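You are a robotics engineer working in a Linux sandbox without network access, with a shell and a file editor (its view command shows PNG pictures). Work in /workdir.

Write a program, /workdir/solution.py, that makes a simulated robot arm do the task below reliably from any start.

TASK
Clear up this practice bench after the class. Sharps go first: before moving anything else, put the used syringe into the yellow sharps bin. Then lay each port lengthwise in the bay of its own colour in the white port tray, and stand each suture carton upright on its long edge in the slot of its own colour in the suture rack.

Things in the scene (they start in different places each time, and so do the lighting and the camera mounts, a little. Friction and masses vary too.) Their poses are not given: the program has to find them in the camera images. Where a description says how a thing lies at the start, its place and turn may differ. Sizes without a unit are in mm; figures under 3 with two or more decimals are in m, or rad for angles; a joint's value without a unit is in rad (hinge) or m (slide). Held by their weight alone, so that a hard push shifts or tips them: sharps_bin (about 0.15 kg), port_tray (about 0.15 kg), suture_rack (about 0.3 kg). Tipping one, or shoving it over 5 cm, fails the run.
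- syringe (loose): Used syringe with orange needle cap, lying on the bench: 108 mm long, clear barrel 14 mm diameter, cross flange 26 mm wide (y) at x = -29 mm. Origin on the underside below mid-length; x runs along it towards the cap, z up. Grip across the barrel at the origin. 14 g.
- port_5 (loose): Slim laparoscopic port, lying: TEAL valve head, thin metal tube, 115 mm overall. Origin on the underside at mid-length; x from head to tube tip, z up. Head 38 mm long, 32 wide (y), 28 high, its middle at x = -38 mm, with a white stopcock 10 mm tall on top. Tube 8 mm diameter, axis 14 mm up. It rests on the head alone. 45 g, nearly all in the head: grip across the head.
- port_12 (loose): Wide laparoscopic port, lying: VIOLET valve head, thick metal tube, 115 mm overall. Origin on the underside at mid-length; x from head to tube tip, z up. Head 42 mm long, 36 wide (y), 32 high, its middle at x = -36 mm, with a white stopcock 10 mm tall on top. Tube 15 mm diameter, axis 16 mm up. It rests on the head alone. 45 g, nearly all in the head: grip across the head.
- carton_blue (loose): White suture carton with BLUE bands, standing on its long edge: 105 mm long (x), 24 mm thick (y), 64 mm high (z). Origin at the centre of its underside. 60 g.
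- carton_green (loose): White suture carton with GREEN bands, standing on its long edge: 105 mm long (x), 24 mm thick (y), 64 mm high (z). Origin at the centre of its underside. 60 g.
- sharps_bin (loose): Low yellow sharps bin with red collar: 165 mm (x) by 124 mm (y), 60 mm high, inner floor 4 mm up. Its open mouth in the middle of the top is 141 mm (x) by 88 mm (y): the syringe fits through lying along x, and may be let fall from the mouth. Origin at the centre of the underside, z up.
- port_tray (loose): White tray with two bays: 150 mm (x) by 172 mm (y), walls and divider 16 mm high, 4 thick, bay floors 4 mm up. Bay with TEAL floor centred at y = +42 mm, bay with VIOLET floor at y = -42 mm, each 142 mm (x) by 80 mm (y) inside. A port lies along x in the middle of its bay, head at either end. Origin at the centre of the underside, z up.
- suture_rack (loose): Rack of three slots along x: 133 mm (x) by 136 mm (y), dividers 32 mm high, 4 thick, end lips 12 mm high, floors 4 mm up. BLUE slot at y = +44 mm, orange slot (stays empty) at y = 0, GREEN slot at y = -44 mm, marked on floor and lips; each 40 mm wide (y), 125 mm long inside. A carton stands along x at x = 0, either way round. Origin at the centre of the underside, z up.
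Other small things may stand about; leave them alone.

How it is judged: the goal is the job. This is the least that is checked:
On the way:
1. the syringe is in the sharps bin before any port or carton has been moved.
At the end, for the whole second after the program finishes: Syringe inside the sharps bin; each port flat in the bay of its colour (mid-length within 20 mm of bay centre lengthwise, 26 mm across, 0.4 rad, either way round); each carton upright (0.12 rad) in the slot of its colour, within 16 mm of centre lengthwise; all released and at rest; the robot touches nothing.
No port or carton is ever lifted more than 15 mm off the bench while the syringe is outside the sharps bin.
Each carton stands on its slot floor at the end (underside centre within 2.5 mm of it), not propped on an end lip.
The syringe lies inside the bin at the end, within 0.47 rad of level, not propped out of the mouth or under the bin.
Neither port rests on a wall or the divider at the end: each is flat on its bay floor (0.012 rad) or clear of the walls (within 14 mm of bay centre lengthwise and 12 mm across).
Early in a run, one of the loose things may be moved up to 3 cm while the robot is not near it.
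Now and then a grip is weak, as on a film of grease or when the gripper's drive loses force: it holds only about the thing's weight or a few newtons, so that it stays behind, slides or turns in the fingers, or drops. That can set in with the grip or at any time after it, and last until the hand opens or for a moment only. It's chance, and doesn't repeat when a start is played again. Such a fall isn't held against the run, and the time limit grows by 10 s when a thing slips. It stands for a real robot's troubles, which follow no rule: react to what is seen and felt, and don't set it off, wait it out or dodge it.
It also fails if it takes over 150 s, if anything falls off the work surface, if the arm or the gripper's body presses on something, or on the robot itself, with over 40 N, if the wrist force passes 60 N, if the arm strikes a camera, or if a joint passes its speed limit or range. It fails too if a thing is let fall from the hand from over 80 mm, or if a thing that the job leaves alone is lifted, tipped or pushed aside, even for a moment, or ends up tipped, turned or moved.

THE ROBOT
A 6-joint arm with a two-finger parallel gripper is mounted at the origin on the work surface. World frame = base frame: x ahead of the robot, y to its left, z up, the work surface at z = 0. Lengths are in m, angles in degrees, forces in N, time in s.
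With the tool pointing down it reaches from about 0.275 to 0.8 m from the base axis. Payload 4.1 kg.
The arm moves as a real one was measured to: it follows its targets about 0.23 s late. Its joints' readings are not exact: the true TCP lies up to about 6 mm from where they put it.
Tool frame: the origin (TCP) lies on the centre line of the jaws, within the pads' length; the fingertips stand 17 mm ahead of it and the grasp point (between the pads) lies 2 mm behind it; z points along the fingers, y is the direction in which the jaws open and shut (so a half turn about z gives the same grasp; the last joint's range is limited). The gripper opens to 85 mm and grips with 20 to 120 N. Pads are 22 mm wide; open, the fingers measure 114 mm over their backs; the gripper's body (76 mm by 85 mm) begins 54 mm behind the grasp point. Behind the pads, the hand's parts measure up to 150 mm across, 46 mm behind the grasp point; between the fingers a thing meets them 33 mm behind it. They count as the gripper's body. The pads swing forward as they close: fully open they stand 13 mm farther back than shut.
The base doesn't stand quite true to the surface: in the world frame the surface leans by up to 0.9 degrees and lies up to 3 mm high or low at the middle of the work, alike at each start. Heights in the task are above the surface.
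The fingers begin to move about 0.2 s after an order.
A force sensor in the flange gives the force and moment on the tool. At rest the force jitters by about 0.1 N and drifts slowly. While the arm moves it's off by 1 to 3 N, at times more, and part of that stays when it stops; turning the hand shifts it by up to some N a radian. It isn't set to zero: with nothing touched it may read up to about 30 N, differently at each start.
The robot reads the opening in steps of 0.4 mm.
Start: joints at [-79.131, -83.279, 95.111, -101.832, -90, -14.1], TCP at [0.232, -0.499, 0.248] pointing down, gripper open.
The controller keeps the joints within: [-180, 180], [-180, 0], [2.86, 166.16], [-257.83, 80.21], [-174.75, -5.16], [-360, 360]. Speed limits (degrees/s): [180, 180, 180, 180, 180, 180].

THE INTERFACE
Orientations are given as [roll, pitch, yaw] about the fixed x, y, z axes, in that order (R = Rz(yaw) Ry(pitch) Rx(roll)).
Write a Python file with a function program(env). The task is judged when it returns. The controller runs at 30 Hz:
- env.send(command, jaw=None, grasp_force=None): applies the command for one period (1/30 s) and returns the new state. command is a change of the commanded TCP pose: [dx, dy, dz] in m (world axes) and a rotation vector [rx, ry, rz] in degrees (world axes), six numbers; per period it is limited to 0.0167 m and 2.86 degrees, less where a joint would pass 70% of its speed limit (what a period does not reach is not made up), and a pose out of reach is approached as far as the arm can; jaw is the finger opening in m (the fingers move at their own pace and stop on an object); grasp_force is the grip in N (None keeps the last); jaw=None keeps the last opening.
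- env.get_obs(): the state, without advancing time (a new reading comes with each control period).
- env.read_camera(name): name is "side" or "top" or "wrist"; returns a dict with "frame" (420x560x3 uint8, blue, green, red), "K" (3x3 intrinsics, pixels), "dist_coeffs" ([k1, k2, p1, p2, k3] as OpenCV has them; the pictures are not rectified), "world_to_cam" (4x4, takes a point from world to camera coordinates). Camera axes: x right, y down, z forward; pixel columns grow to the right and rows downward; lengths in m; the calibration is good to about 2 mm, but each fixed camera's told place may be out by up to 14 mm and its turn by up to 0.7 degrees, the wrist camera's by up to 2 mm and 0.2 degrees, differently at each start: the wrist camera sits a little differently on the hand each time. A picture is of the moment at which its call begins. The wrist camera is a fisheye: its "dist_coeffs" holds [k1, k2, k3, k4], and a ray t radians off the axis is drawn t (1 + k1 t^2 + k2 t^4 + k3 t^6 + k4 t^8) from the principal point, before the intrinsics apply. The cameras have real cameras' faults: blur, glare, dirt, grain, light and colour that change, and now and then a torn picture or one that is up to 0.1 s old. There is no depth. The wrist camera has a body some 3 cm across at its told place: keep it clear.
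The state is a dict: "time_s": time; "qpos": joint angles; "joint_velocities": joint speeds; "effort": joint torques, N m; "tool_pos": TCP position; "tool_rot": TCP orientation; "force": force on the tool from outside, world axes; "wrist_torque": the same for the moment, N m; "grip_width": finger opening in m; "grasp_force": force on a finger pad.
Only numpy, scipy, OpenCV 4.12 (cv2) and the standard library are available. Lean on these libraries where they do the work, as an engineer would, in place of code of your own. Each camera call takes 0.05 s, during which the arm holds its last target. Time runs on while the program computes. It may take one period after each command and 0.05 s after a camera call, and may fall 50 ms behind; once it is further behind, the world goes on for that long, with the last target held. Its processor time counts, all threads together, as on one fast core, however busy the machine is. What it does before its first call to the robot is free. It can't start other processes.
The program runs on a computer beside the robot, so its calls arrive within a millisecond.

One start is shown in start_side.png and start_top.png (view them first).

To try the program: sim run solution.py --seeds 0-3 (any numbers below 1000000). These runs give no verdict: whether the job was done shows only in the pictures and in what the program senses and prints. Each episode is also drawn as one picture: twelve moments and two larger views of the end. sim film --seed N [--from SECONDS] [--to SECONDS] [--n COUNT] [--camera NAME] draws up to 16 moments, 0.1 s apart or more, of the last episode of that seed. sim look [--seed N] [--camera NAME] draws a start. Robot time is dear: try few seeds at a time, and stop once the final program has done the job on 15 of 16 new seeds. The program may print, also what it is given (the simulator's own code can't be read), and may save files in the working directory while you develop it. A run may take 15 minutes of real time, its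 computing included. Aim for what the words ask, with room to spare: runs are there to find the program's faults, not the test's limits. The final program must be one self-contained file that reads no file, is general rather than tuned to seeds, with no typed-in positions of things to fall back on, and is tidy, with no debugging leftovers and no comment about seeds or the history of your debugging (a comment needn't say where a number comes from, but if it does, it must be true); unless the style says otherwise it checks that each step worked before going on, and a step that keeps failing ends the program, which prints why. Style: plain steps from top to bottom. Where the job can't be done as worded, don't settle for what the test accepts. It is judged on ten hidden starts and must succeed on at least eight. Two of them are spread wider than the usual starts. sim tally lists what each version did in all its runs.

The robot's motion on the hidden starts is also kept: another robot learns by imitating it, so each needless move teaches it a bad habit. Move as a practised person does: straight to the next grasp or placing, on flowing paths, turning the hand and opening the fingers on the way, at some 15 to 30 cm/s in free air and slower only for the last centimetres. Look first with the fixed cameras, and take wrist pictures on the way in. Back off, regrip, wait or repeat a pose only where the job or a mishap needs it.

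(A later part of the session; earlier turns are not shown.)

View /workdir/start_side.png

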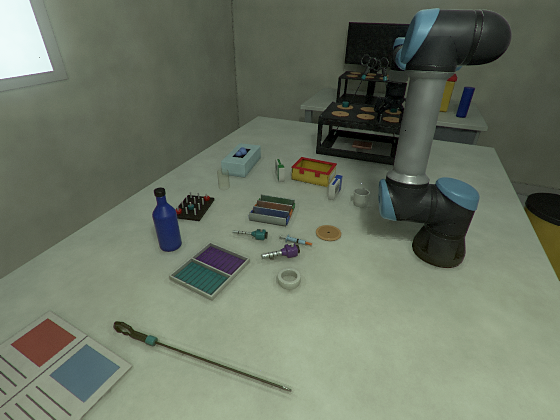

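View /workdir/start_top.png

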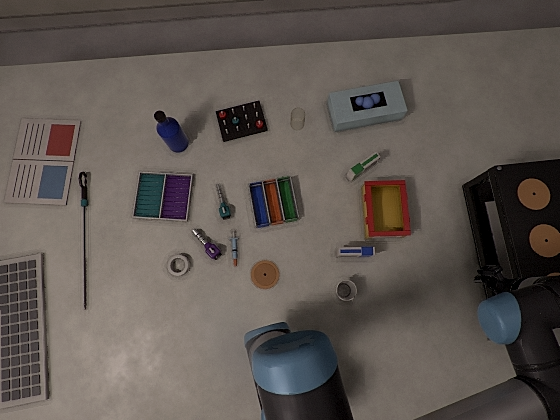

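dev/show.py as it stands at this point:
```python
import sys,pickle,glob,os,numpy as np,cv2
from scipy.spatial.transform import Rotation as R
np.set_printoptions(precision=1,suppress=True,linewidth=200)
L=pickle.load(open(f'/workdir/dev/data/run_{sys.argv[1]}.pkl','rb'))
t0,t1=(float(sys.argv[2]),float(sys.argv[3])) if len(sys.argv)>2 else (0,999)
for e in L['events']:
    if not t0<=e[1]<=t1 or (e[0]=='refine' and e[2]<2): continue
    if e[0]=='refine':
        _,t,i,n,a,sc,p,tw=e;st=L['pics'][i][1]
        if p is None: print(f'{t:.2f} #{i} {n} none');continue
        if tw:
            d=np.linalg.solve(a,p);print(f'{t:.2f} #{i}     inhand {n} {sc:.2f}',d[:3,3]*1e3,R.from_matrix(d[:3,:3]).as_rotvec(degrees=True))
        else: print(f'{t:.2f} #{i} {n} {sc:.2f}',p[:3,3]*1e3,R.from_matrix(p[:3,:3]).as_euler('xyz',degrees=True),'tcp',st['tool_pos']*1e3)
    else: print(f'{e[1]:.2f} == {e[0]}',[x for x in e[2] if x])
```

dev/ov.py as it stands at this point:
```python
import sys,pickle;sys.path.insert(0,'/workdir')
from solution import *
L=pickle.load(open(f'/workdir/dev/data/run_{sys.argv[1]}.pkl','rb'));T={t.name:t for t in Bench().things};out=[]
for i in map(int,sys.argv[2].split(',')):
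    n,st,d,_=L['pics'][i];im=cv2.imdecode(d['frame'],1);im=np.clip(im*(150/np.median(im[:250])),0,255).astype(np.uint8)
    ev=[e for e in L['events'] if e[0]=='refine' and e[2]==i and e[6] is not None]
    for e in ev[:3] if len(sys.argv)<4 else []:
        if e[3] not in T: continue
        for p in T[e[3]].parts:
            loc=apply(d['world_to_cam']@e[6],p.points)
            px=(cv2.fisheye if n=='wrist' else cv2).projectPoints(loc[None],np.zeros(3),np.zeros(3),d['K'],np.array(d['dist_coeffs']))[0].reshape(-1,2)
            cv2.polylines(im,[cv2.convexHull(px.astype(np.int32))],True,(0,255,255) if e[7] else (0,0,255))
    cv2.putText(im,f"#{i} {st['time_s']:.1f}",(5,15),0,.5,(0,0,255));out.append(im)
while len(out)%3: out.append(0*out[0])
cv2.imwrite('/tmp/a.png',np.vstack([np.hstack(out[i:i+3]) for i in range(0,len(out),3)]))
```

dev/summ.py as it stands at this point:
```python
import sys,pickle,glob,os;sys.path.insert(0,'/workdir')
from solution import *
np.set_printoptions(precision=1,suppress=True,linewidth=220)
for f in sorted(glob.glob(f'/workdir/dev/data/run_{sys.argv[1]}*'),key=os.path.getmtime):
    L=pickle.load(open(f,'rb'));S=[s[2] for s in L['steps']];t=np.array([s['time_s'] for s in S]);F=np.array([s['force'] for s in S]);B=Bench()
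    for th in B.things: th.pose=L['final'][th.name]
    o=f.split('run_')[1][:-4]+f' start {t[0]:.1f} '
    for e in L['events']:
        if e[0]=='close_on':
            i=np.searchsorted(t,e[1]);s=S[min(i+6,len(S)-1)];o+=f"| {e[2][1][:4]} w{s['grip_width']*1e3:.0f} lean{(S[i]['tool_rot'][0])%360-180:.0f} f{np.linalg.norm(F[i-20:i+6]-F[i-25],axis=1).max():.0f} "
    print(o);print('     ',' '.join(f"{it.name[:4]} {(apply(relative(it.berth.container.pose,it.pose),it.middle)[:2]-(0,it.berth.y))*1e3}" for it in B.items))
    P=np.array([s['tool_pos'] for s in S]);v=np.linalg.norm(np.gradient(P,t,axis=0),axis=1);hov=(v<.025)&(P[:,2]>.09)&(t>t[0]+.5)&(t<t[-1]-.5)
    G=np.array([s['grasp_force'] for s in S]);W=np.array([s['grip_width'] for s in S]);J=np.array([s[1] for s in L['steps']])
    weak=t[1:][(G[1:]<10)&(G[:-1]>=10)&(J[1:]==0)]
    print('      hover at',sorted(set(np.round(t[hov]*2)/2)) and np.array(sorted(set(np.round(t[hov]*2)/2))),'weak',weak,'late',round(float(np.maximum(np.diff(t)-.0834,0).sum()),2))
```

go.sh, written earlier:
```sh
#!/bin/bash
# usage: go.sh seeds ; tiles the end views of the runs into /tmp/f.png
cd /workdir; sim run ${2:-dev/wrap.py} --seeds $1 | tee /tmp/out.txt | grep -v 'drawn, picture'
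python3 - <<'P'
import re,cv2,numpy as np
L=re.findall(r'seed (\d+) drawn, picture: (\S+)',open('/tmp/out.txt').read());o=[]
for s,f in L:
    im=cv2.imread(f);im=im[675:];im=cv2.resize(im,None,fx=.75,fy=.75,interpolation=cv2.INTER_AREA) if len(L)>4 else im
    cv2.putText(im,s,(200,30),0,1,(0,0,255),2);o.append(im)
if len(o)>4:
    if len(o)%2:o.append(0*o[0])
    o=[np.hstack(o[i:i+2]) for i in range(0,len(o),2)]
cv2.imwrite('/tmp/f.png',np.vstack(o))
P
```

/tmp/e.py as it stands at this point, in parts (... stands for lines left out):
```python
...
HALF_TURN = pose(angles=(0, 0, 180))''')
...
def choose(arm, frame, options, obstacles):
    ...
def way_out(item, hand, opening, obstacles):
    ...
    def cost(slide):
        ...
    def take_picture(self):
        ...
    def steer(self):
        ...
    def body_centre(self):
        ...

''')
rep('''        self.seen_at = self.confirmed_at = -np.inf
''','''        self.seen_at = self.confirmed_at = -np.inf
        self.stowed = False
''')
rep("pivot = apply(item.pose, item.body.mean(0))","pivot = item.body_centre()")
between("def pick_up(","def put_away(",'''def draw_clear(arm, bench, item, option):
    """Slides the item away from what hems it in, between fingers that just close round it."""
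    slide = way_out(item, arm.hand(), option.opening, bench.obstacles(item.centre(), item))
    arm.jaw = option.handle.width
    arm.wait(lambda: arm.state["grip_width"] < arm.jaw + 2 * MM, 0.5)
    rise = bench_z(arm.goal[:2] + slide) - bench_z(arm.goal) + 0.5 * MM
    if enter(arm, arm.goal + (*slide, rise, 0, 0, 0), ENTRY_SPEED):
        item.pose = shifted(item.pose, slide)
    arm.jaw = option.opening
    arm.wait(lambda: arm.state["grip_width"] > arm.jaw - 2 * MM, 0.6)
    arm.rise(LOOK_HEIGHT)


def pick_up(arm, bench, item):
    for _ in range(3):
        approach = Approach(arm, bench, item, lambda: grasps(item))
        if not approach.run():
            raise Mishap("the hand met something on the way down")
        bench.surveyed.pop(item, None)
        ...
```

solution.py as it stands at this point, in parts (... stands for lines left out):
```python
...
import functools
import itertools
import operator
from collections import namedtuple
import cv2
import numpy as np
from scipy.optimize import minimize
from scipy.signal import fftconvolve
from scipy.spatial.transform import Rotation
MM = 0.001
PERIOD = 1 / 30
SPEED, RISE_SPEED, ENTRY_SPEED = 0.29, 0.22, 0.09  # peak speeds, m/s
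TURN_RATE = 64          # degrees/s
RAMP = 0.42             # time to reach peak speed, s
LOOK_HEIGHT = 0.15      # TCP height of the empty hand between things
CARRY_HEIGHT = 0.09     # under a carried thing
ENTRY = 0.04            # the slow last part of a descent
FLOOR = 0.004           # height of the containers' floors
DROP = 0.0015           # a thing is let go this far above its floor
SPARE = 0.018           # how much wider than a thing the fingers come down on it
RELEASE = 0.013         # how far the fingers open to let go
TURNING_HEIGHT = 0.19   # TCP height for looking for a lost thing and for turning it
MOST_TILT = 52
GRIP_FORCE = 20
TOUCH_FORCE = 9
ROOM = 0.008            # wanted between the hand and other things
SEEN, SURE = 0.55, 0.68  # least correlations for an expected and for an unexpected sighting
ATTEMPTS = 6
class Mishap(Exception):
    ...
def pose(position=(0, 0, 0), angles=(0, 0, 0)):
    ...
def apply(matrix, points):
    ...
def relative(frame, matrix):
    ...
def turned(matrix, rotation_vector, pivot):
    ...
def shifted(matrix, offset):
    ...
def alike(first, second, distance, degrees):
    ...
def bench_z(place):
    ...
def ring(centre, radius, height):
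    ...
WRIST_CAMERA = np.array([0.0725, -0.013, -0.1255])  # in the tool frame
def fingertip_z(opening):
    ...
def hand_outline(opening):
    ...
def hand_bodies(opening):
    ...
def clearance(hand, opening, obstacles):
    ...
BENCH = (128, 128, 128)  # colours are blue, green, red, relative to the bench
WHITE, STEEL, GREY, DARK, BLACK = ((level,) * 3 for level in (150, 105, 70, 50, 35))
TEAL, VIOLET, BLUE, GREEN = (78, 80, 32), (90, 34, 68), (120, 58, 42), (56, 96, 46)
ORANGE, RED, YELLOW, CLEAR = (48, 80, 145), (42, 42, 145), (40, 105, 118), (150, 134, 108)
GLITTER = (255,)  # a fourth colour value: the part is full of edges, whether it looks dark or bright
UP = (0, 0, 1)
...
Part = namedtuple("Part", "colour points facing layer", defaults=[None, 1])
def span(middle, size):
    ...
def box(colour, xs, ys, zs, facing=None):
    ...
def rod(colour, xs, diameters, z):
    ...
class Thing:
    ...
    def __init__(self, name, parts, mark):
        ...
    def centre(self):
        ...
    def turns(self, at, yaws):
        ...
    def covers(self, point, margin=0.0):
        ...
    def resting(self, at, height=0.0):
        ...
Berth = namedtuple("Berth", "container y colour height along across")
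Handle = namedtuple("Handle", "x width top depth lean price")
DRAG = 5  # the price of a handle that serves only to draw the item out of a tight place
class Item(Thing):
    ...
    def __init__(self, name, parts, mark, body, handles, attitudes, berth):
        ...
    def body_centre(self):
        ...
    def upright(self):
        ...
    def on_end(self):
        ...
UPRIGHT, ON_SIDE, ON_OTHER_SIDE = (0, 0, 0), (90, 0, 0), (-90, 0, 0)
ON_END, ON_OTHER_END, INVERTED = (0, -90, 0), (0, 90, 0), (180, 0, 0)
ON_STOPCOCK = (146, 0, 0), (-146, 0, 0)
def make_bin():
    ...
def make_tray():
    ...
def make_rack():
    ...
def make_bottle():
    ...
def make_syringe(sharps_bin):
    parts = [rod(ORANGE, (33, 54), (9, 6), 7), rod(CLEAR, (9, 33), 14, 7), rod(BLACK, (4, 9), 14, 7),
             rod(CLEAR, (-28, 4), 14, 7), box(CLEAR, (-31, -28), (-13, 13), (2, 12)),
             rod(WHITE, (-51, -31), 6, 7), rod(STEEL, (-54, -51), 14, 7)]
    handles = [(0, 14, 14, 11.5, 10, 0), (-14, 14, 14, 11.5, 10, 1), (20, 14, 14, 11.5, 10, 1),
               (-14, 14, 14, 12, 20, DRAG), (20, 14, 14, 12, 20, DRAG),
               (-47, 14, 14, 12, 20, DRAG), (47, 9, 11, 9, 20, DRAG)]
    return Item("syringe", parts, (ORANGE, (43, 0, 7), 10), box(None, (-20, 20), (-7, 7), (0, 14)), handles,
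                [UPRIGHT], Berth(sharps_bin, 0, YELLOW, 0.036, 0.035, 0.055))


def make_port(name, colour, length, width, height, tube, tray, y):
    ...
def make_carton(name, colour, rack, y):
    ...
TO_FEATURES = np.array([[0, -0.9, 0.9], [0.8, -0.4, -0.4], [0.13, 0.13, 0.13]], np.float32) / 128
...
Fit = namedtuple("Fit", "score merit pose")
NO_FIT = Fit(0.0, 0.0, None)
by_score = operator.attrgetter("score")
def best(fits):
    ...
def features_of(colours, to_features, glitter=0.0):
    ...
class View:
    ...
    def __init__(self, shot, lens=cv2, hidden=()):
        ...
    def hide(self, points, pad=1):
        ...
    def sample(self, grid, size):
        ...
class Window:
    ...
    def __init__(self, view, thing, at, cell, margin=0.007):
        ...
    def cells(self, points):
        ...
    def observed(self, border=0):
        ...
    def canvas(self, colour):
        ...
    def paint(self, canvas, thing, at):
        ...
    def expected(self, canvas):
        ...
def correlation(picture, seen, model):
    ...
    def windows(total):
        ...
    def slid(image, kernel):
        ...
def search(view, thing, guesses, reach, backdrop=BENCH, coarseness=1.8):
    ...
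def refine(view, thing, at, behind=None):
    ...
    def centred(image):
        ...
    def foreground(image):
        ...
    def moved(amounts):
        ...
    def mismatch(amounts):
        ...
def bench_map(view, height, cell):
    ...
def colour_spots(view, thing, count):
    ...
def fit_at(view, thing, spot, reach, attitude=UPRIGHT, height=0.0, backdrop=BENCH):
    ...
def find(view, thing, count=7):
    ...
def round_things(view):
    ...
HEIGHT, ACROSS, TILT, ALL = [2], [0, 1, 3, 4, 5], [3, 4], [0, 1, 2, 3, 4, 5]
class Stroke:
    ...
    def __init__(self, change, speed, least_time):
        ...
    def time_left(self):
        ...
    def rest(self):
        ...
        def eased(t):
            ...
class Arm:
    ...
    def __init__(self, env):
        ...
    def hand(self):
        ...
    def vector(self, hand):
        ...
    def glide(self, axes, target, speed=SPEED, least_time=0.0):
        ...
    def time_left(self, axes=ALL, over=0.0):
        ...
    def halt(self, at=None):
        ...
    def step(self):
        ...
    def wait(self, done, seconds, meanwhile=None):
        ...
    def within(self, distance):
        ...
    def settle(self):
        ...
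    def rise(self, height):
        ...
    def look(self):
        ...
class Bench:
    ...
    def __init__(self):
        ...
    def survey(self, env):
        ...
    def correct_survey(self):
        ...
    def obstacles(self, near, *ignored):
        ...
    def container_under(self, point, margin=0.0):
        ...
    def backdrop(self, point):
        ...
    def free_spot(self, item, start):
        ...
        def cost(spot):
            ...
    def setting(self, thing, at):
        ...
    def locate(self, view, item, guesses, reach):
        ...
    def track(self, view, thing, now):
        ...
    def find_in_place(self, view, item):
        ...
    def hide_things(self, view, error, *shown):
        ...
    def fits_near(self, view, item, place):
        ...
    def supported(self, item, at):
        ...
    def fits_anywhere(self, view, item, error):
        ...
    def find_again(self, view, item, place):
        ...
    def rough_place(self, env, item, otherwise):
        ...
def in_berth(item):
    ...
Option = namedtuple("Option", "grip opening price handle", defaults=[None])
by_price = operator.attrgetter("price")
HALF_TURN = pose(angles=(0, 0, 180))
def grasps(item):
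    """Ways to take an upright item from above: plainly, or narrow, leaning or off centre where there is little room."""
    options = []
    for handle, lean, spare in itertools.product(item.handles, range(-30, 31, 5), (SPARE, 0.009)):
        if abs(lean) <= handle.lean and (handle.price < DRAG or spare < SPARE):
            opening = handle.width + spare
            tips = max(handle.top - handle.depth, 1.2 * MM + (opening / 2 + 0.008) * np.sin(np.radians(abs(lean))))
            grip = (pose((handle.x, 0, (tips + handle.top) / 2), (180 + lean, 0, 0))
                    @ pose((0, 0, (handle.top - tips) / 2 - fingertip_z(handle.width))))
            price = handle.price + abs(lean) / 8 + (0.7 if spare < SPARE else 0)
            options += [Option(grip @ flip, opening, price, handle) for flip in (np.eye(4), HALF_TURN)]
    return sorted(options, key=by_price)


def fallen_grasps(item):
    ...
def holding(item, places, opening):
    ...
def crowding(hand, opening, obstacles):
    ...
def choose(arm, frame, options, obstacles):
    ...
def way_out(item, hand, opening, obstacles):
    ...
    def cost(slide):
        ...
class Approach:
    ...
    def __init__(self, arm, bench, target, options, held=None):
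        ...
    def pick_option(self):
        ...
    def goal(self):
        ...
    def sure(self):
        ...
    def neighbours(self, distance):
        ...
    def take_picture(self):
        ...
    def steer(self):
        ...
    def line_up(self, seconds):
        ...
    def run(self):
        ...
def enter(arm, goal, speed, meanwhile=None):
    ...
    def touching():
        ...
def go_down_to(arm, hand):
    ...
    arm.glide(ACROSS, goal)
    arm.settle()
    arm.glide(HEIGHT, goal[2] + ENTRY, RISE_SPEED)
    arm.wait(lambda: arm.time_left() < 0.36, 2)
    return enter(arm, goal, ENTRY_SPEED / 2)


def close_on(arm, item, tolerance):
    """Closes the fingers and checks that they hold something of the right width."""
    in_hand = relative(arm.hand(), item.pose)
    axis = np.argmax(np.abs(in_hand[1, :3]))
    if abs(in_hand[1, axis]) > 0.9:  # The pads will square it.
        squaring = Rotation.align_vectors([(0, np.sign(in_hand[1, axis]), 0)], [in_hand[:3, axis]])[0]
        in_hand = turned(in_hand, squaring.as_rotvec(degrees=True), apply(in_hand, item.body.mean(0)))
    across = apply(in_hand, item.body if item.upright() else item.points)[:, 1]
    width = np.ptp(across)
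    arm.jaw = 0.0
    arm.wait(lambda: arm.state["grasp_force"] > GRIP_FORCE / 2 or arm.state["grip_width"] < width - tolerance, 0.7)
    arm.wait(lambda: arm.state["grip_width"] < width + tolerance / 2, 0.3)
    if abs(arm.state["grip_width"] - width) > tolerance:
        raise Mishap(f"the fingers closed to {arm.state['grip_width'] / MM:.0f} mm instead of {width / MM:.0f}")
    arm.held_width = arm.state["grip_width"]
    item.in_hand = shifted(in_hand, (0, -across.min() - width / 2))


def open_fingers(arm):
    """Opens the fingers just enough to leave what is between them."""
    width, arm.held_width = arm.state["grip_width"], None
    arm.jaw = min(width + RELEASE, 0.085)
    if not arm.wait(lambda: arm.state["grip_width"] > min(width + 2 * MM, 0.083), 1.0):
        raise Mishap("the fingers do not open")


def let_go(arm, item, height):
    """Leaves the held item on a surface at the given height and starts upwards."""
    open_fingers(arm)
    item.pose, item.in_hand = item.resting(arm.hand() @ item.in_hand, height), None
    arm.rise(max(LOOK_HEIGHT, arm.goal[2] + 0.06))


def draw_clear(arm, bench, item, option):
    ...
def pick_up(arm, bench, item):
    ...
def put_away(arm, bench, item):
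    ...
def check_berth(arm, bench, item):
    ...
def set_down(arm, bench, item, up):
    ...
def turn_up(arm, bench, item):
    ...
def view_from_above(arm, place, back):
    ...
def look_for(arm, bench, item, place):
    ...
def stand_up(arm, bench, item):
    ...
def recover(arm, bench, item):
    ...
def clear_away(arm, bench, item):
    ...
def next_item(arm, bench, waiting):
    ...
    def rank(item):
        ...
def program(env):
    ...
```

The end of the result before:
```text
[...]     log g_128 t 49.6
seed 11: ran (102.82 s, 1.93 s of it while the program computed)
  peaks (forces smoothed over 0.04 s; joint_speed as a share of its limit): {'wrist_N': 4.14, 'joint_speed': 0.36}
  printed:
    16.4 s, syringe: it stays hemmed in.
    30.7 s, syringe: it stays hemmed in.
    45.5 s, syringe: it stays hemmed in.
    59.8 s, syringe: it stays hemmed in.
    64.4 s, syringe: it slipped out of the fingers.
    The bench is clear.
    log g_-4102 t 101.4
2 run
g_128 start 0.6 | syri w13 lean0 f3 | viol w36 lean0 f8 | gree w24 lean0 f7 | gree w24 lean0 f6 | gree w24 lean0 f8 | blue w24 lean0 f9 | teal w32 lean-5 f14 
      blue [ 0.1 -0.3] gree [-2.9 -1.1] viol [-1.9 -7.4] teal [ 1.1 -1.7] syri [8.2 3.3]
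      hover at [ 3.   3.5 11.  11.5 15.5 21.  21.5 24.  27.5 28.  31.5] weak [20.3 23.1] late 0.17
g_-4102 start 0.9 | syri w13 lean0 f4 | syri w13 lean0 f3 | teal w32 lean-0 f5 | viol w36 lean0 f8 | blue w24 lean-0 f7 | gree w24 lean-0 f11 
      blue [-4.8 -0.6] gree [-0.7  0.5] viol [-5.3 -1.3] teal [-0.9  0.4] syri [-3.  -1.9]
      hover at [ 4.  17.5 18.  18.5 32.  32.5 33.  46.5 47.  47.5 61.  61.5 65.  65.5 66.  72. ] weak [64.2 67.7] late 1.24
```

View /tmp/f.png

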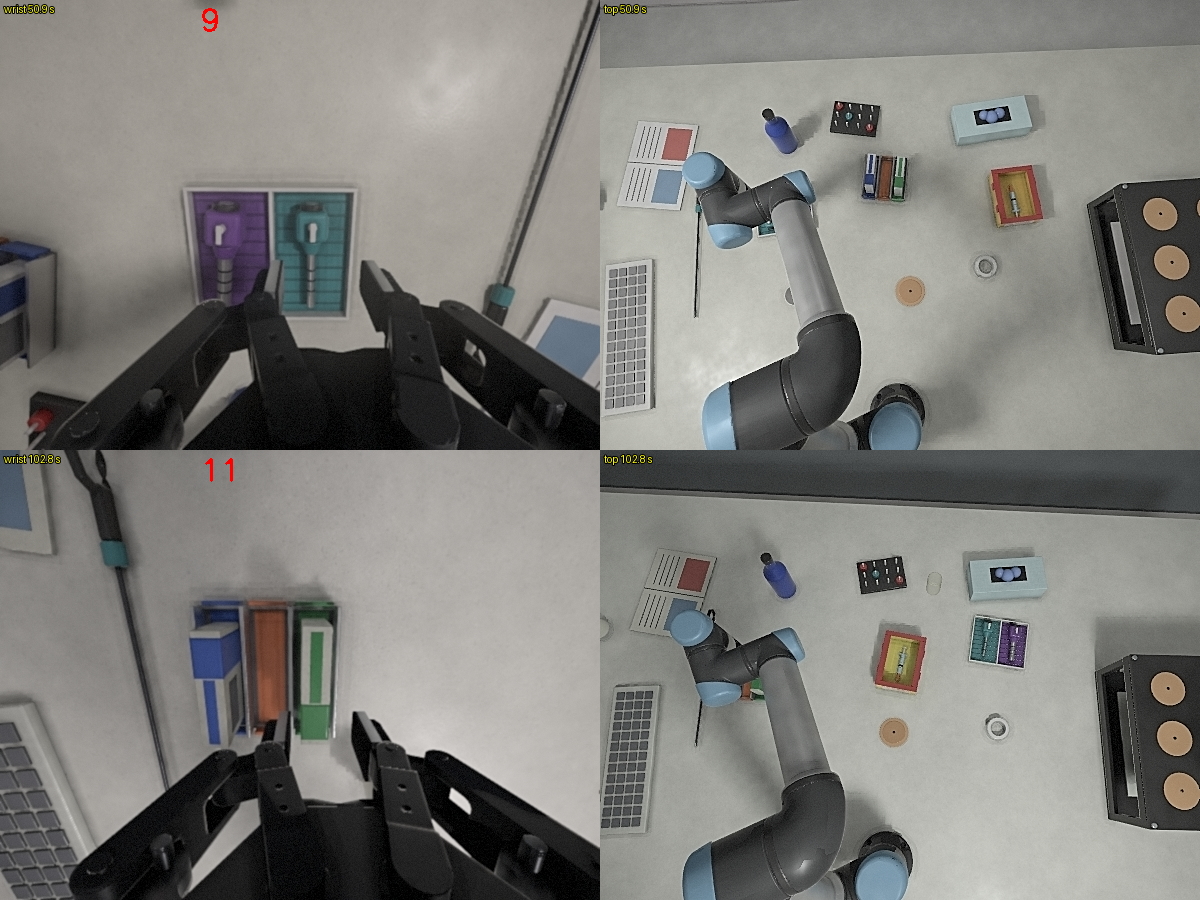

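```bash
cd /workdir && python3 - <<'E'
import pickle,numpy as np
from solution import *
np.set_printoptions(precision=1,suppress=True,linewidth=200)
L=pickle.load(open('dev/data/run_g_-4102.pkl','rb'))
S=[s[2] for s in L['steps']];t=np.array([s['time_s'] for s in S])
for e in L['events']:
    if e[0]=='draw_clear':
        r=[x for x in L['events'] if x[0]=='refine' and x[3]=='syringe' and x[1]<e[1] and x[6] is not None][-1]
        en=[x[1] for x in L['events'] if x[0]=='enter' and x[1]<e[1]][-2:];a,b=(S[np.searchsorted(t,x)] for x in en)
        print(round(e[1],1),r[2],r[6][:3,3]*1e3,round(np.degrees(np.arctan2(r[6][1,0],r[6][0,0]))),a['tool_pos']*1e3,a['tool_rot'],b['tool_pos']*1e3,round(b['grip_width']*1e3,1),round(b['grasp_force'],1))
for s in S:
    if 5<s['time_s']<7.6: print(round(s['time_s'],2),s['tool_pos']*1e3,s['force'],round(s['grip_width']*1e3,1),round(s['grasp_force'],1))
E
python3 dev/show.py g_128 0 16 | cut -c1-110; sim film --seed 11 --from 5.2 --to 7.8 --n 8 --camera wrist
```

```text
7.8 10 [499.9  84.9   5.1] -178 [453.   83.2  27. ] [-180.     0.     1.9] [403.3 112.   24.1] 9.1 0.0
12.2 19 [499.   86.3   5.1] 174 [452.3  91.5  27. ] [-180.     0.    -6.4] [415.2  91.5  24.2] 9.1 0.0
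16.4 27 [499.   85.8   5.1] 174 [452.2  90.3  27. ] [-180.     0.    -5.5] [415.   90.3  24.2] 9.1 0.0
22.3 37 [500.   85.8   5.4] 175 [453.   89.5  27.3] [-180.     0.    -4.6] [416.1  89.6  24.5] 9.1 0.0
26.5 45 [498.9  85.6   5.4] 176 [451.9  88.5  27.3] [-180.     0.    -3.6] [414.7  88.5  24.5] 9.1 0.0
30.7 53 [498.9  85.3   5.4] 177 [452.   88.   27.3] [-180.    0.   -3.] [414.9  88.   24.5] 9.1 0.0
36.7 63 [498.8  85.3   5.4] 177 [451.8  87.4  27.2] [180.    0.   -2.6] [414.7  87.5  24.4] 9.1 0.0
41.2 71 [499.   85.    5.4] 178 [452.   87.   27.2] [-180.     0.    -2.4] [402.4 115.7  24.3] 9.1 0.0
45.5 80 [498.2  86.6   5.4] 171 [451.9  93.7  27.2] [180.    0.   -8.9] [419.8 112.4  24.5] 9.1 0.0
51.4 90 [497.9  87.6   5.4] 167 [452.1  98.5  27.2] [180.    0.  -13.4] [420.  117.2  24.5] 9.1 0.0
55.6 98 [497.4  88.1   5.4] 163 [452.5 101.9  27.2] [180.   0. -17.] [420.3 120.5  24.5] 9.1 0.0
59.8 106 [497.4  88.6   5.4] 161 [453.  104.   27.2] [180.    0.  -19.1] [420.9 122.6  24.5] 9.1 0.0
5.02 [453.3  83.   48.5] [-1.7  3.2 -3.3] 18.2 0.0
5.05 [453.2  83.   45.7] [-1.8  3.7 -3.2] 18.2 0.0
5.08 [453.2  83.   43. ] [-2.6  3.6 -3.3] 18.2 0.0
5.12 [453.2  83.1  40.4] [-2.1  4.6 -2.9] 18.2 0.0
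5.15 [453.2  83.1  37.9] [-1.7  4.9 -2.9] 18.2 0.0
5.18 [453.1  83.1  35.6] [-1.7  4.7 -3.3] 18.2 0.0
5.22 [453.1  83.1  33.6] [-1.6  4.3 -4.2] 18.2 0.0
5.25 [453.   83.2  31.7] [-1.4  4.2 -3.2] 18.2 0.0
5.28 [453.   83.2  30.2] [-1.2  4.3 -3.5] 18.2 0.0
5.32 [453.   83.2  28.9] [-2.2  4.5 -3.7] 18.2 0.0
5.35 [453.   83.2  27.8] [-1.8  4.5 -3.5] 18.2 0.0
5.38 [453.   83.2  27. ] [-1.7  4.4 -3.1] 18.2 0.0
5.42 [452.9  83.3  26.3] [-1.7  4.4 -3.2] 18.2 0.0
5.45 [452.9  83.3  25.8] [-1.5  4.2 -3.1] 18.2 0.0
5.48 [452.9  83.3  25.4] [-1.4  4.3 -3.5] 18.2 0.0
5.52 [452.9  83.3  25. ] [-1.4  4.4 -3.3] 18.2 0.0
5.55 [452.9  83.3  24.8] [-1.6  4.4 -3.3] 18.2 0.0
5.58 [452.9  83.3  24.6] [-1.7  4.1 -3.2] 18.2 0.0
5.62 [452.9  83.3  24.5] [-1.5  4.3 -3.4] 14.6 0.0
5.65 [452.9  83.3  24.4] [-1.5  4.2 -3.4] 9.9 0.0
5.68 [452.9  83.3  24.3] [-1.6  4.3 -3.4] 9.1 0.0
5.72 [452.9  83.3  24.3] [-1.5  4.  -3.3] 9.1 0.0
5.75 [452.9  83.3  24.2] [-1.4  4.  -3.1] 9.1 0.0
5.78 [452.9  83.3  24.2] [-1.3  4.1 -3.3] 9.1 0.0
5.82 [452.9  83.4  24.2] [-1.4  4.  -3.1] 9.1 0.0
5.85 [452.8  83.4  24.1] [-1.3  3.8 -3.2] 9.1 0.0
5.88 [452.6  83.5  24.2] [-0.9  3.5 -3.1] 9.1 0.0
5.92 [452.4  83.6  24.1] [-0.9  3.9 -3.2] 9.1 0.0
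5.95 [451.9  83.9  24.1] [-0.7  3.8 -3.3] 9.1 0.0
5.98 [451.3  84.3  24.1] [-1.3  4.  -3.3] 9.1 0.0
6.02 [450.4  84.7  24.1] [-1.1  4.  -3.6] 9.1 0.0
6.05 [449.4  85.4  24.1] [-1.2  3.8 -3.6] 9.1 0.0
6.08 [448.1  86.1  24.1] [-1.7  4.5 -3.2] 9.1 0.0
6.12 [446.6  87.   24.1] [-1.4  3.9 -3.1] 9.1 0.0
6.15 [444.9  88.   24.1] [-0.9  4.2 -2.8] 9.1 0.0
6.18 [443.   89.1  24.1] [-1.3  4.1 -3.4] 9.1 0.0
6.22 [440.9  90.3  24.1] [-1.1  4.3 -3.2] 9.1 0.0
6.25 [438.8  91.6  24.1] [-1.2  3.8 -4. ] 9.1 0.0
6.28 [436.5  92.9  24.1] [-1.4  3.9 -3.5] 9.1 0.0
6.32 [434.1  94.3  24.1] [-1.3  3.9 -4. ] 9.1 0.0
6.35 [431.7  95.7  24.1] [-1.2  3.2 -4.1] 9.1 0.0
6.38 [429.3  97.1  24.1] [-1.5  3.6 -4. ] 9.1 0.0
6.42 [426.8  98.5  24.1] [-1.1  4.7 -4.1] 9.1 0.0
6.45 [424.3 100.   24.1] [-1.9  3.9 -3.7] 9.1 0.0
6.48 [421.8 101.4  24.1] [-2.1  4.7 -4.2] 9.1 0.0
6.52 [419.3 102.8  24.1] [-1.4  4.5 -3.8] 9.1 0.0
6.55 [416.9 104.2  24.1] [-1.7  4.7 -3.4] 9.1 0.0
6.58 [414.6 105.6  24.1] [-1.5  4.6 -3.4] 9.1 0.0
6.62 [412.5 106.8  24.1] [-1.8  5.2 -3.6] 9.1 0.0
6.65 [410.5 107.9  24.1] [-1.6  4.9 -3.6] 9.1 0.0
6.68 [408.8 108.9  24.1] [-1.5  4.5 -3.8] 9.1 0.0
6.72 [407.3 109.8  24.1] [-1.   4.4 -4.5] 9.1 0.0
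6.75 [405.9 110.5  24.1] [-1.8  4.7 -3.1] 9.1 0.0
6.78 [404.9 111.2  24.1] [-1.5  4.6 -3.9] 9.1 0.0
6.82 [404.  111.6  24.1] [-1.5  5.3 -4.1] 9.1 0.0
6.85 [403.3 112.   24.1] [-1.4  4.8 -3.8] 9.1 0.0
6.88 [402.8 112.3  24.1] [-1.4  4.3 -3.3] 9.1 0.0
6.92 [402.4 112.6  24.1] [-0.8  4.4 -3.4] 9.1 0.0
6.95 [402.  112.8  24. ] [-1.   4.6 -3.7] 9.1 0.0
6.98 [401.8 112.9  24. ] [-0.9  4.5 -3.6] 9.1 0.0
7.02 [401.6 113.   24. ] [-1.5  4.4 -3.4] 9.1 0.0
7.05 [401.4 113.1  24. ] [-1.5  4.8 -3.3] 9.1 0.0
7.08 [401.3 113.1  24. ] [-1.4  4.7 -3.3] 12.6 0.0
7.12 [401.2 113.2  24. ] [-1.1  4.5 -3.5] 17.0 0.0
7.15 [401.2 113.2  24. ] [-1.3  4.7 -3.3] 17.8 0.0
7.18 [401.1 113.2  24. ] [-1.8  4.4 -3.3] 18.2 0.0
7.22 [401.1 113.3  24. ] [-1.6  4.5 -3.5] 18.2 0.0
7.25 [401.  113.3  24.1] [-1.4  4.7 -3.3] 18.2 0.0
7.28 [401.  113.3  24.1] [-1.4  4.7 -3.5] 18.2 0.0
7.32 [401.  113.3  24.4] [-1.7  4.3 -3.6] 18.2 0.0
7.35 [400.9 113.3  24.8] [-1.3  4.4 -4.4] 18.2 0.0
7.38 [400.9 113.3  25.6] [-1.5  4.4 -4.4] 18.2 0.0
7.42 [400.9 113.3  26.8] [-1.8  4.1 -4.3] 18.2 0.0
7.45 [400.9 113.3  28.5] [-1.9  4.6 -4.4] 18.2 0.0
7.48 [400.9 113.3  30.8] [-2.   4.3 -4.9] 18.2 0.0
7.52 [400.9 113.3  33.8] [-2.6  4.5 -4.9] 18.2 0.0
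7.55 [400.9 113.3  37.4] [-2.3  4.1 -4.2] 18.2 0.0
7.58 [401.1 113.3  41.7] [-2.2  4.8 -5.2] 18.2 0.0
2.40 #2 violet port none
2.58 #3 violet port none
2.68 #4 syringe 0.60 [535.8 -96.9   6.9] [ 0.   0.  56.3] tcp [ 519.  -134.7  159.8]
2.77 #4 violet port 0.50 [513.1 -35.6   6.8] [ 0.   0.  64.7] tcp [ 519.  -134.7  159.8]
2.87 #5 syringe 0.70 [ 531.  -101.9    6.9] [ 0.   0.  57.5] tcp [ 536.  -112.2  153.9]
2.95 #5 violet port 0.60 [507.2 -21.    6.8] [ 0.   0.  58.6] tcp [ 536.  -112.2  153.9]
3.05 #6 syringe 0.69 [ 530.9 -102.2    6.9] [ 0.   0.  57.2] tcp [ 540.4 -103.8  151. ]
3.13 #6 violet port 0.60 [503.5 -20.4   6.8] [ 0.   0.  63.9] tcp [ 540.4 -103.8  151. ]
3.23 #7 syringe 0.71 [ 531.3 -102.1    6.9] [ 0.   0.  57.4] tcp [ 533.2 -105.8  150.2]
3.32 #7 violet port 0.57 [502.  -18.4   6.8] [ 0.   0.  67.5] tcp [ 533.2 -105.8  150.2]
3.42 #8 syringe 0.71 [ 531.2 -101.6    6.9] [ 0.   0.  57.2] tcp [ 531.  -103.9  150.1]
3.60 #9 syringe 0.71 [ 531.3 -102.1    6.9] [ 0.   0.  57.8] tcp [ 531.1 -102.6  149.6]
3.78 #10 syringe 0.71 [ 531.2 -102.     6.9] [ 0.   0.  57.5] tcp [ 531.3 -102.1  144.1]
3.97 #11 syringe 0.71 [ 530.9 -101.6    6.9] [ 0.   0.  57.1] tcp [ 531.5 -102.1  127.9]
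4.15 #12 syringe 0.67 [ 531.3 -101.6    6.9] [ 0.   0.  57.6] tcp [ 531.6 -102.2  103.9]
4.33 #13 syringe 0.66 [ 531.8 -101.1    6.9] [ 0.   0.  57.1] tcp [ 531.3 -102.    81.5]
5.08 == enter []
5.38 == close_on ['syringe']
6.85 #14 sharps bin 0.85 [ 596.1 -381.1    9.6] [   0.     0.  -175.4] tcp [ 566.8 -251.2  116.7]
7.03 #15 sharps bin 0.87 [ 595.3 -378.9    9.6] [   0.     0.  -173.6] tcp [ 576.9 -297.8  116.6]
7.22 #16 sharps bin 0.86 [ 595.1 -381.9    9.6] [   0.    0. -176.] tcp [ 585.5 -336.5  116.6]
7.40 #17 sharps bin 0.89 [ 594.9 -380.4    9.6] [   0.     0.  -174.7] tcp [ 591.6 -363.4  114.5]
8.28 == enter []
8.98 == let_go ['syringe']
8.98 #18 syringe 0.85 [ 587.1 -384.5   13.3] [0. 0. 6.] tcp [ 594.9 -380.4   85.8]
8.98 == check_berth ['syringe']
10.20 #19 violet port 0.52 [483.  -33.    6.8] [ 0.   0.  99.8] tcp [ 530.5 -178.2  150.6]
10.38 #20 violet port 0.36 [507.  -96.8   6.8] [  0.    0.  -58.5] tcp [ 515.5 -132.8  150.5]
10.57 #21 violet port 0.62 [485.1 -74.8   6.8] [  0.    0.  -91.2] tcp [503.  -95.4 150.3]
10.82 #22 violet port 0.67 [502.6 -16.5   6.8] [ 0.   0.  65.9] tcp [492.3 -64.3 150.1]
11.00 #23 violet port 0.69 [502.4 -17.1   6.8] [ 0.   0.  66.1] tcp [489.2 -55.5 150.1]
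11.18 #24 violet port 0.70 [502.9 -16.4   6.8] [ 0.   0.  66.1] tcp [488.3 -52.8 150. ]
11.37 #25 violet port 0.69 [502.6 -16.4   6.8] [ 0.   0.  66.7] tcp [488.  -51.6 149. ]
11.55 #26 violet port 0.69 [502.4 -16.2   6.8] [ 0.   0.  66.4] tcp [488.1 -50.6 140.8]
11.73 #27 violet port 0.68 [502.5 -16.2   6.8] [ 0.   0.  66.3] tcp [488.3 -50.1 122.1]
11.92 #28 violet port 0.66 [502.6 -17.    6.8] [ 0.  0. 67.] tcp [488.3 -50.   98.9]
12.70 == enter []
13.07 == close_on ['violet port']
14.88 #30 port tray none
15.07 #31 port tray 0.91 [595.3 321.8   8.7] [0. 0. 7.] tcp [554.7 230.5 124.8]
15.25 #32 port tray 0.91 [593.9 322.4   8.7] [0.  0.  6.9] tcp [560.5 257.4 124.6]
15.43 #33 port tray 0.91 [594.9 323.2   8.7] [0.  0.  6.9] tcp [563.1 270.3 124.6]
15.62 #34 port tray 0.90 [594.6 324.    8.7] [0.  0.  6.8] tcp [563.4 274.7 123.2]
15.80 #35 port tray 0.91 [594.2 323.3   8.7] [0.  0.  7.2] tcp [563.4 276.3 114.1]
15.98 #36 port tray 0.89 [593.8 323.7   8.7] [0.  0.  7.3] tcp [563.6 277.2  97.6]
picture: /workdir/pics/part_2_11.png
```

```bash
cd /workdir && python3 dev/ov.py g_128 5,7,19,20,21,22
```

View /tmp/a.png

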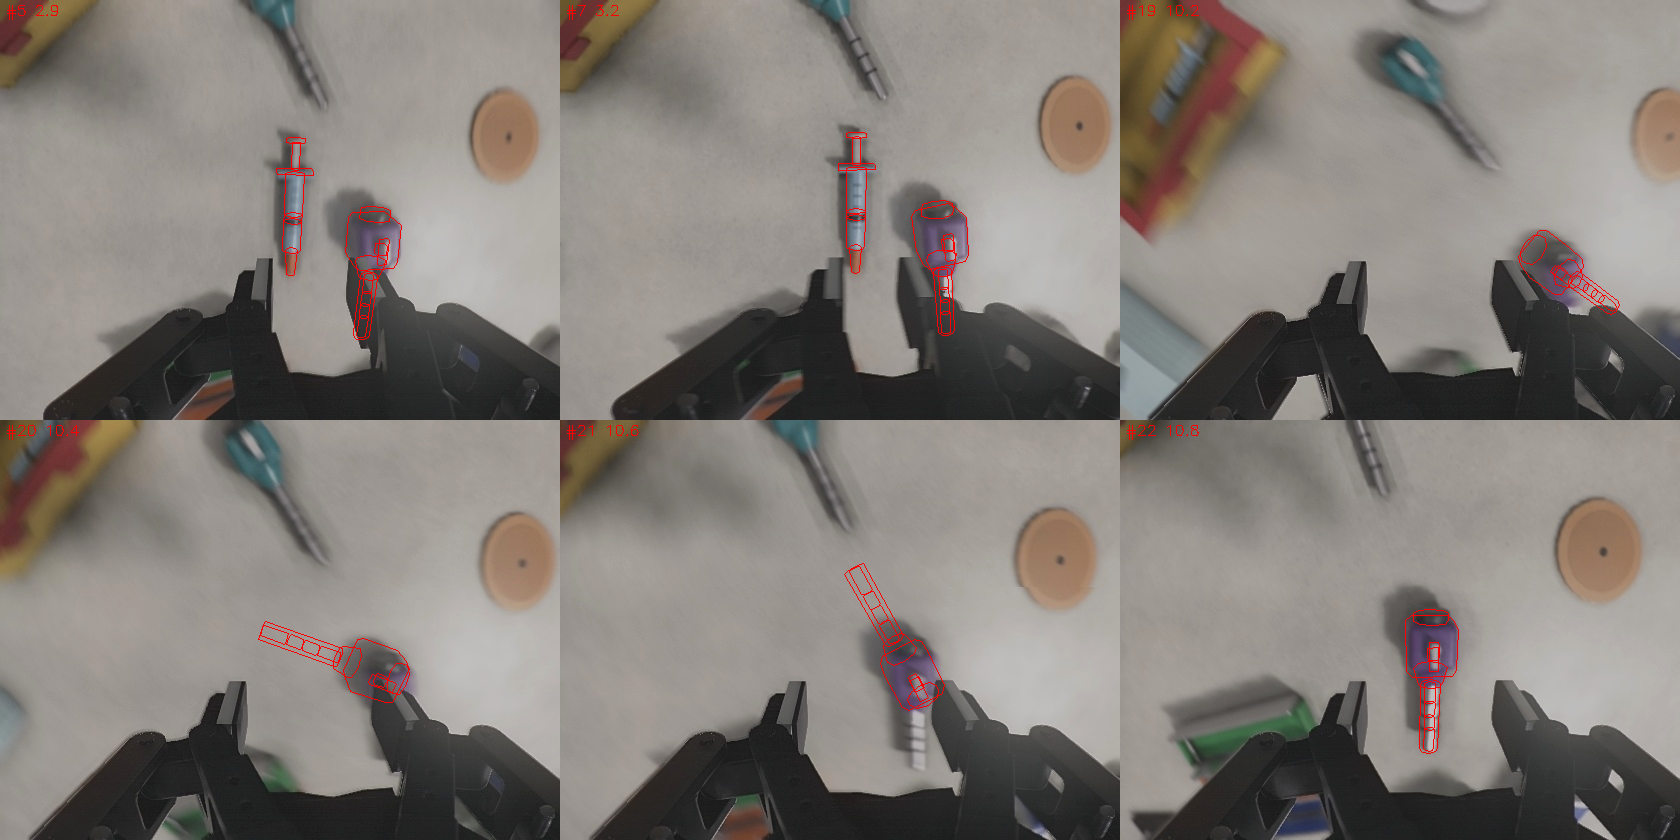

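```bash
cd /workdir && cat > /tmp/e.py <<'E'
exec(open('dev/ed.py').read())
between("def close_on(","def let_go(",'''def close_fingers(arm, width, tolerance):
    """Closes the fingers and checks that they hold something of the right width."""
    arm.jaw = 0.0
    arm.wait(lambda: arm.state["grasp_force"] > GRIP_FORCE / 2 or arm.state["grip_width"] < width - tolerance, 0.7)
    arm.wait(lambda: arm.state["grip_width"] < width + tolerance / 2, 0.3)
    if abs(arm.state["grip_width"] - width) > tolerance:
        raise Mishap(f"the fingers closed to {arm.state['grip_width'] / MM:.0f} mm instead of {width / MM:.0f}")
    arm.held_width = arm.state["grip_width"]


def open_fingers(arm, spare=RELEASE):
    """Opens the fingers just enough to leave what is between them."""
    width, arm.held_width = arm.state["grip_width"], None
    arm.jaw = min(width + spare, 0.085)
    if not arm.wait(lambda: arm.state["grip_width"] > min(width + 2 * MM, 0.083), 1.0):
        raise Mishap("the fingers do not open")


def close_on(arm, item, tolerance):
    """Grips the item and works out how it sits in the hand."""
    in_hand = relative(arm.hand(), item.pose)
    axis = np.argmax(np.abs(in_hand[1, :3]))
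    if abs(in_hand[1, axis]) > 0.9:  # The pads will square it.
        squaring = Rotation.align_vectors([(0, np.sign(in_hand[1, axis]), 0)], [in_hand[:3, axis]])[0]
        in_hand = turned(in_hand, squaring.as_rotvec(degrees=True), apply(in_hand, item.body.mean(0)))
    across = apply(in_hand, item.body if item.upright() else item.points)[:, 1]
    close_fingers(arm, np.ptp(across), tolerance)
    item.in_hand = shifted(in_hand, (0, -(across.min() + across.max()) / 2))


''')
between("def draw_clear(","def pick_up(",'''def draw_clear(arm, bench, item, option):
    """Grips a hemmed-in item where it can be reached and slides it into the open."""
    slide = way_out(item, arm.hand(), option.opening, bench.obstacles(item.centre(), item))
    close_fingers(arm, option.handle.width, 6.5 * MM)
    rise = bench_z(arm.goal[:2] + slide) - bench_z(arm.goal) + 1.5 * MM
    if enter(arm, arm.goal + (*slide, rise, 0, 0, 0), ENTRY_SPEED):
        item.pose = shifted(item.pose, slide)
    open_fingers(arm, NARROW)
    arm.rise(LOOK_HEIGHT)


''')
rep("(SPARE, 0.009)","(SPARE, NARROW)")
rep("SPARE = 0.018           # how much wider than a thing the fingers come down on it","SPARE, NARROW = 0.018, 0.009  # how much wider than a thing the fingers come down on it: as a rule, and at least")
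rep("(47, 9, 11, 9, 20, DRAG)","(45, 9, 11, 9, 20, DRAG)")
save()
E
python3 /tmp/e.py; dev/go.sh 11-14; python3 dev/summ.py g | tail -12
```

View /tmp/f.png

```text
seed 11: ran (45.94 s, 0.56 s of it while the program computed)
  peaks (forces smoothed over 0.04 s; joint_speed as a share of its limit): {'wrist_N': 4.2, 'joint_speed': 0.34}
  printed:
    The bench is clear.
    log g_-4102 t 44.6
seed 12: ran (45.21 s, 0.86 s of it while the program computed)
  peaks (forces smoothed over 0.04 s; joint_speed as a share of its limit): {'wrist_N': 4.73, 'joint_speed': 0.47}
  printed:
    The bench is clear.
    log g_1441 t 43.9
seed 13: ran (44.13 s, 0.64 s of it while the program computed)
  peaks (forces smoothed over 0.04 s; joint_speed as a share of its limit): {'wrist_N': 4.49, 'joint_speed': 0.33}
  printed:
    The bench is clear.
    log g_-1360 t 42.8
seed 14: ran (42.73 s, 0.68 s of it while the program computed)
  peaks (forces smoothed over 0.04 s; joint_speed as a share of its limit): {'wrist_N': 5.79, 'joint_speed': 0.32}
  printed:
    The bench is clear.
    log g_-3576 t 41.4
4 run
g_-1360 start 0.7 | syri w13 lean0 f4 | teal w32 lean-0 f9 | viol w36 lean0 f9 | blue w24 lean0 f7 | gree w24 lean-0 f3 
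      blue [0.6 1.3] gree [-1.7 -0.5] viol [-1.7  1.2] teal [ 1.  -0.8] syri [ -4.2 -40.2]
      hover at [12.5 13.  37. ] weak [] late 0.0
g_-3576 start 0.8 | syri w13 lean-0 f2 | viol w36 lean-0 f7 | teal w32 lean-0 f6 | gree w24 lean0 f6 | blue w24 lean-0 f6 
      blue [-2.  -0.1] gree [0.6 0.2] viol [-1.5 -0.1] teal [-1.7 -6.3] syri [-1.6 -1.6]
      hover at [3.] weak [] late 0.0
g_-4102 start 0.6 | syri w13 lean-0 f4 | teal w32 lean-0 f4 | viol w36 lean0 f8 | blue w24 lean-0 f4 | gree w24 lean0 f8 
      blue [-1.6  0.9] gree [-0.8  0.4] viol [-1.9  2.3] teal [-2.5  0.7] syri [-0.8  2.9]
      hover at [ 3.5 15.  38.  38.5] weak [] late 0.06
g_1441 start 1.0 | syri w13 lean-5 f2 | viol w36 lean-0 f5 | teal w32 lean0 f5 | blue w24 lean0 f4 | gree w24 lean0 f2 
      blue [-0.7 -2.8] gree [-2.2  1.7] viol [ 4.4 -4.2] teal [ 5.7 -0.4] syri [  5.4 -20.3]
      hover at [ 4.5  5.  14.5 34. ] weak [] late 0.05
```

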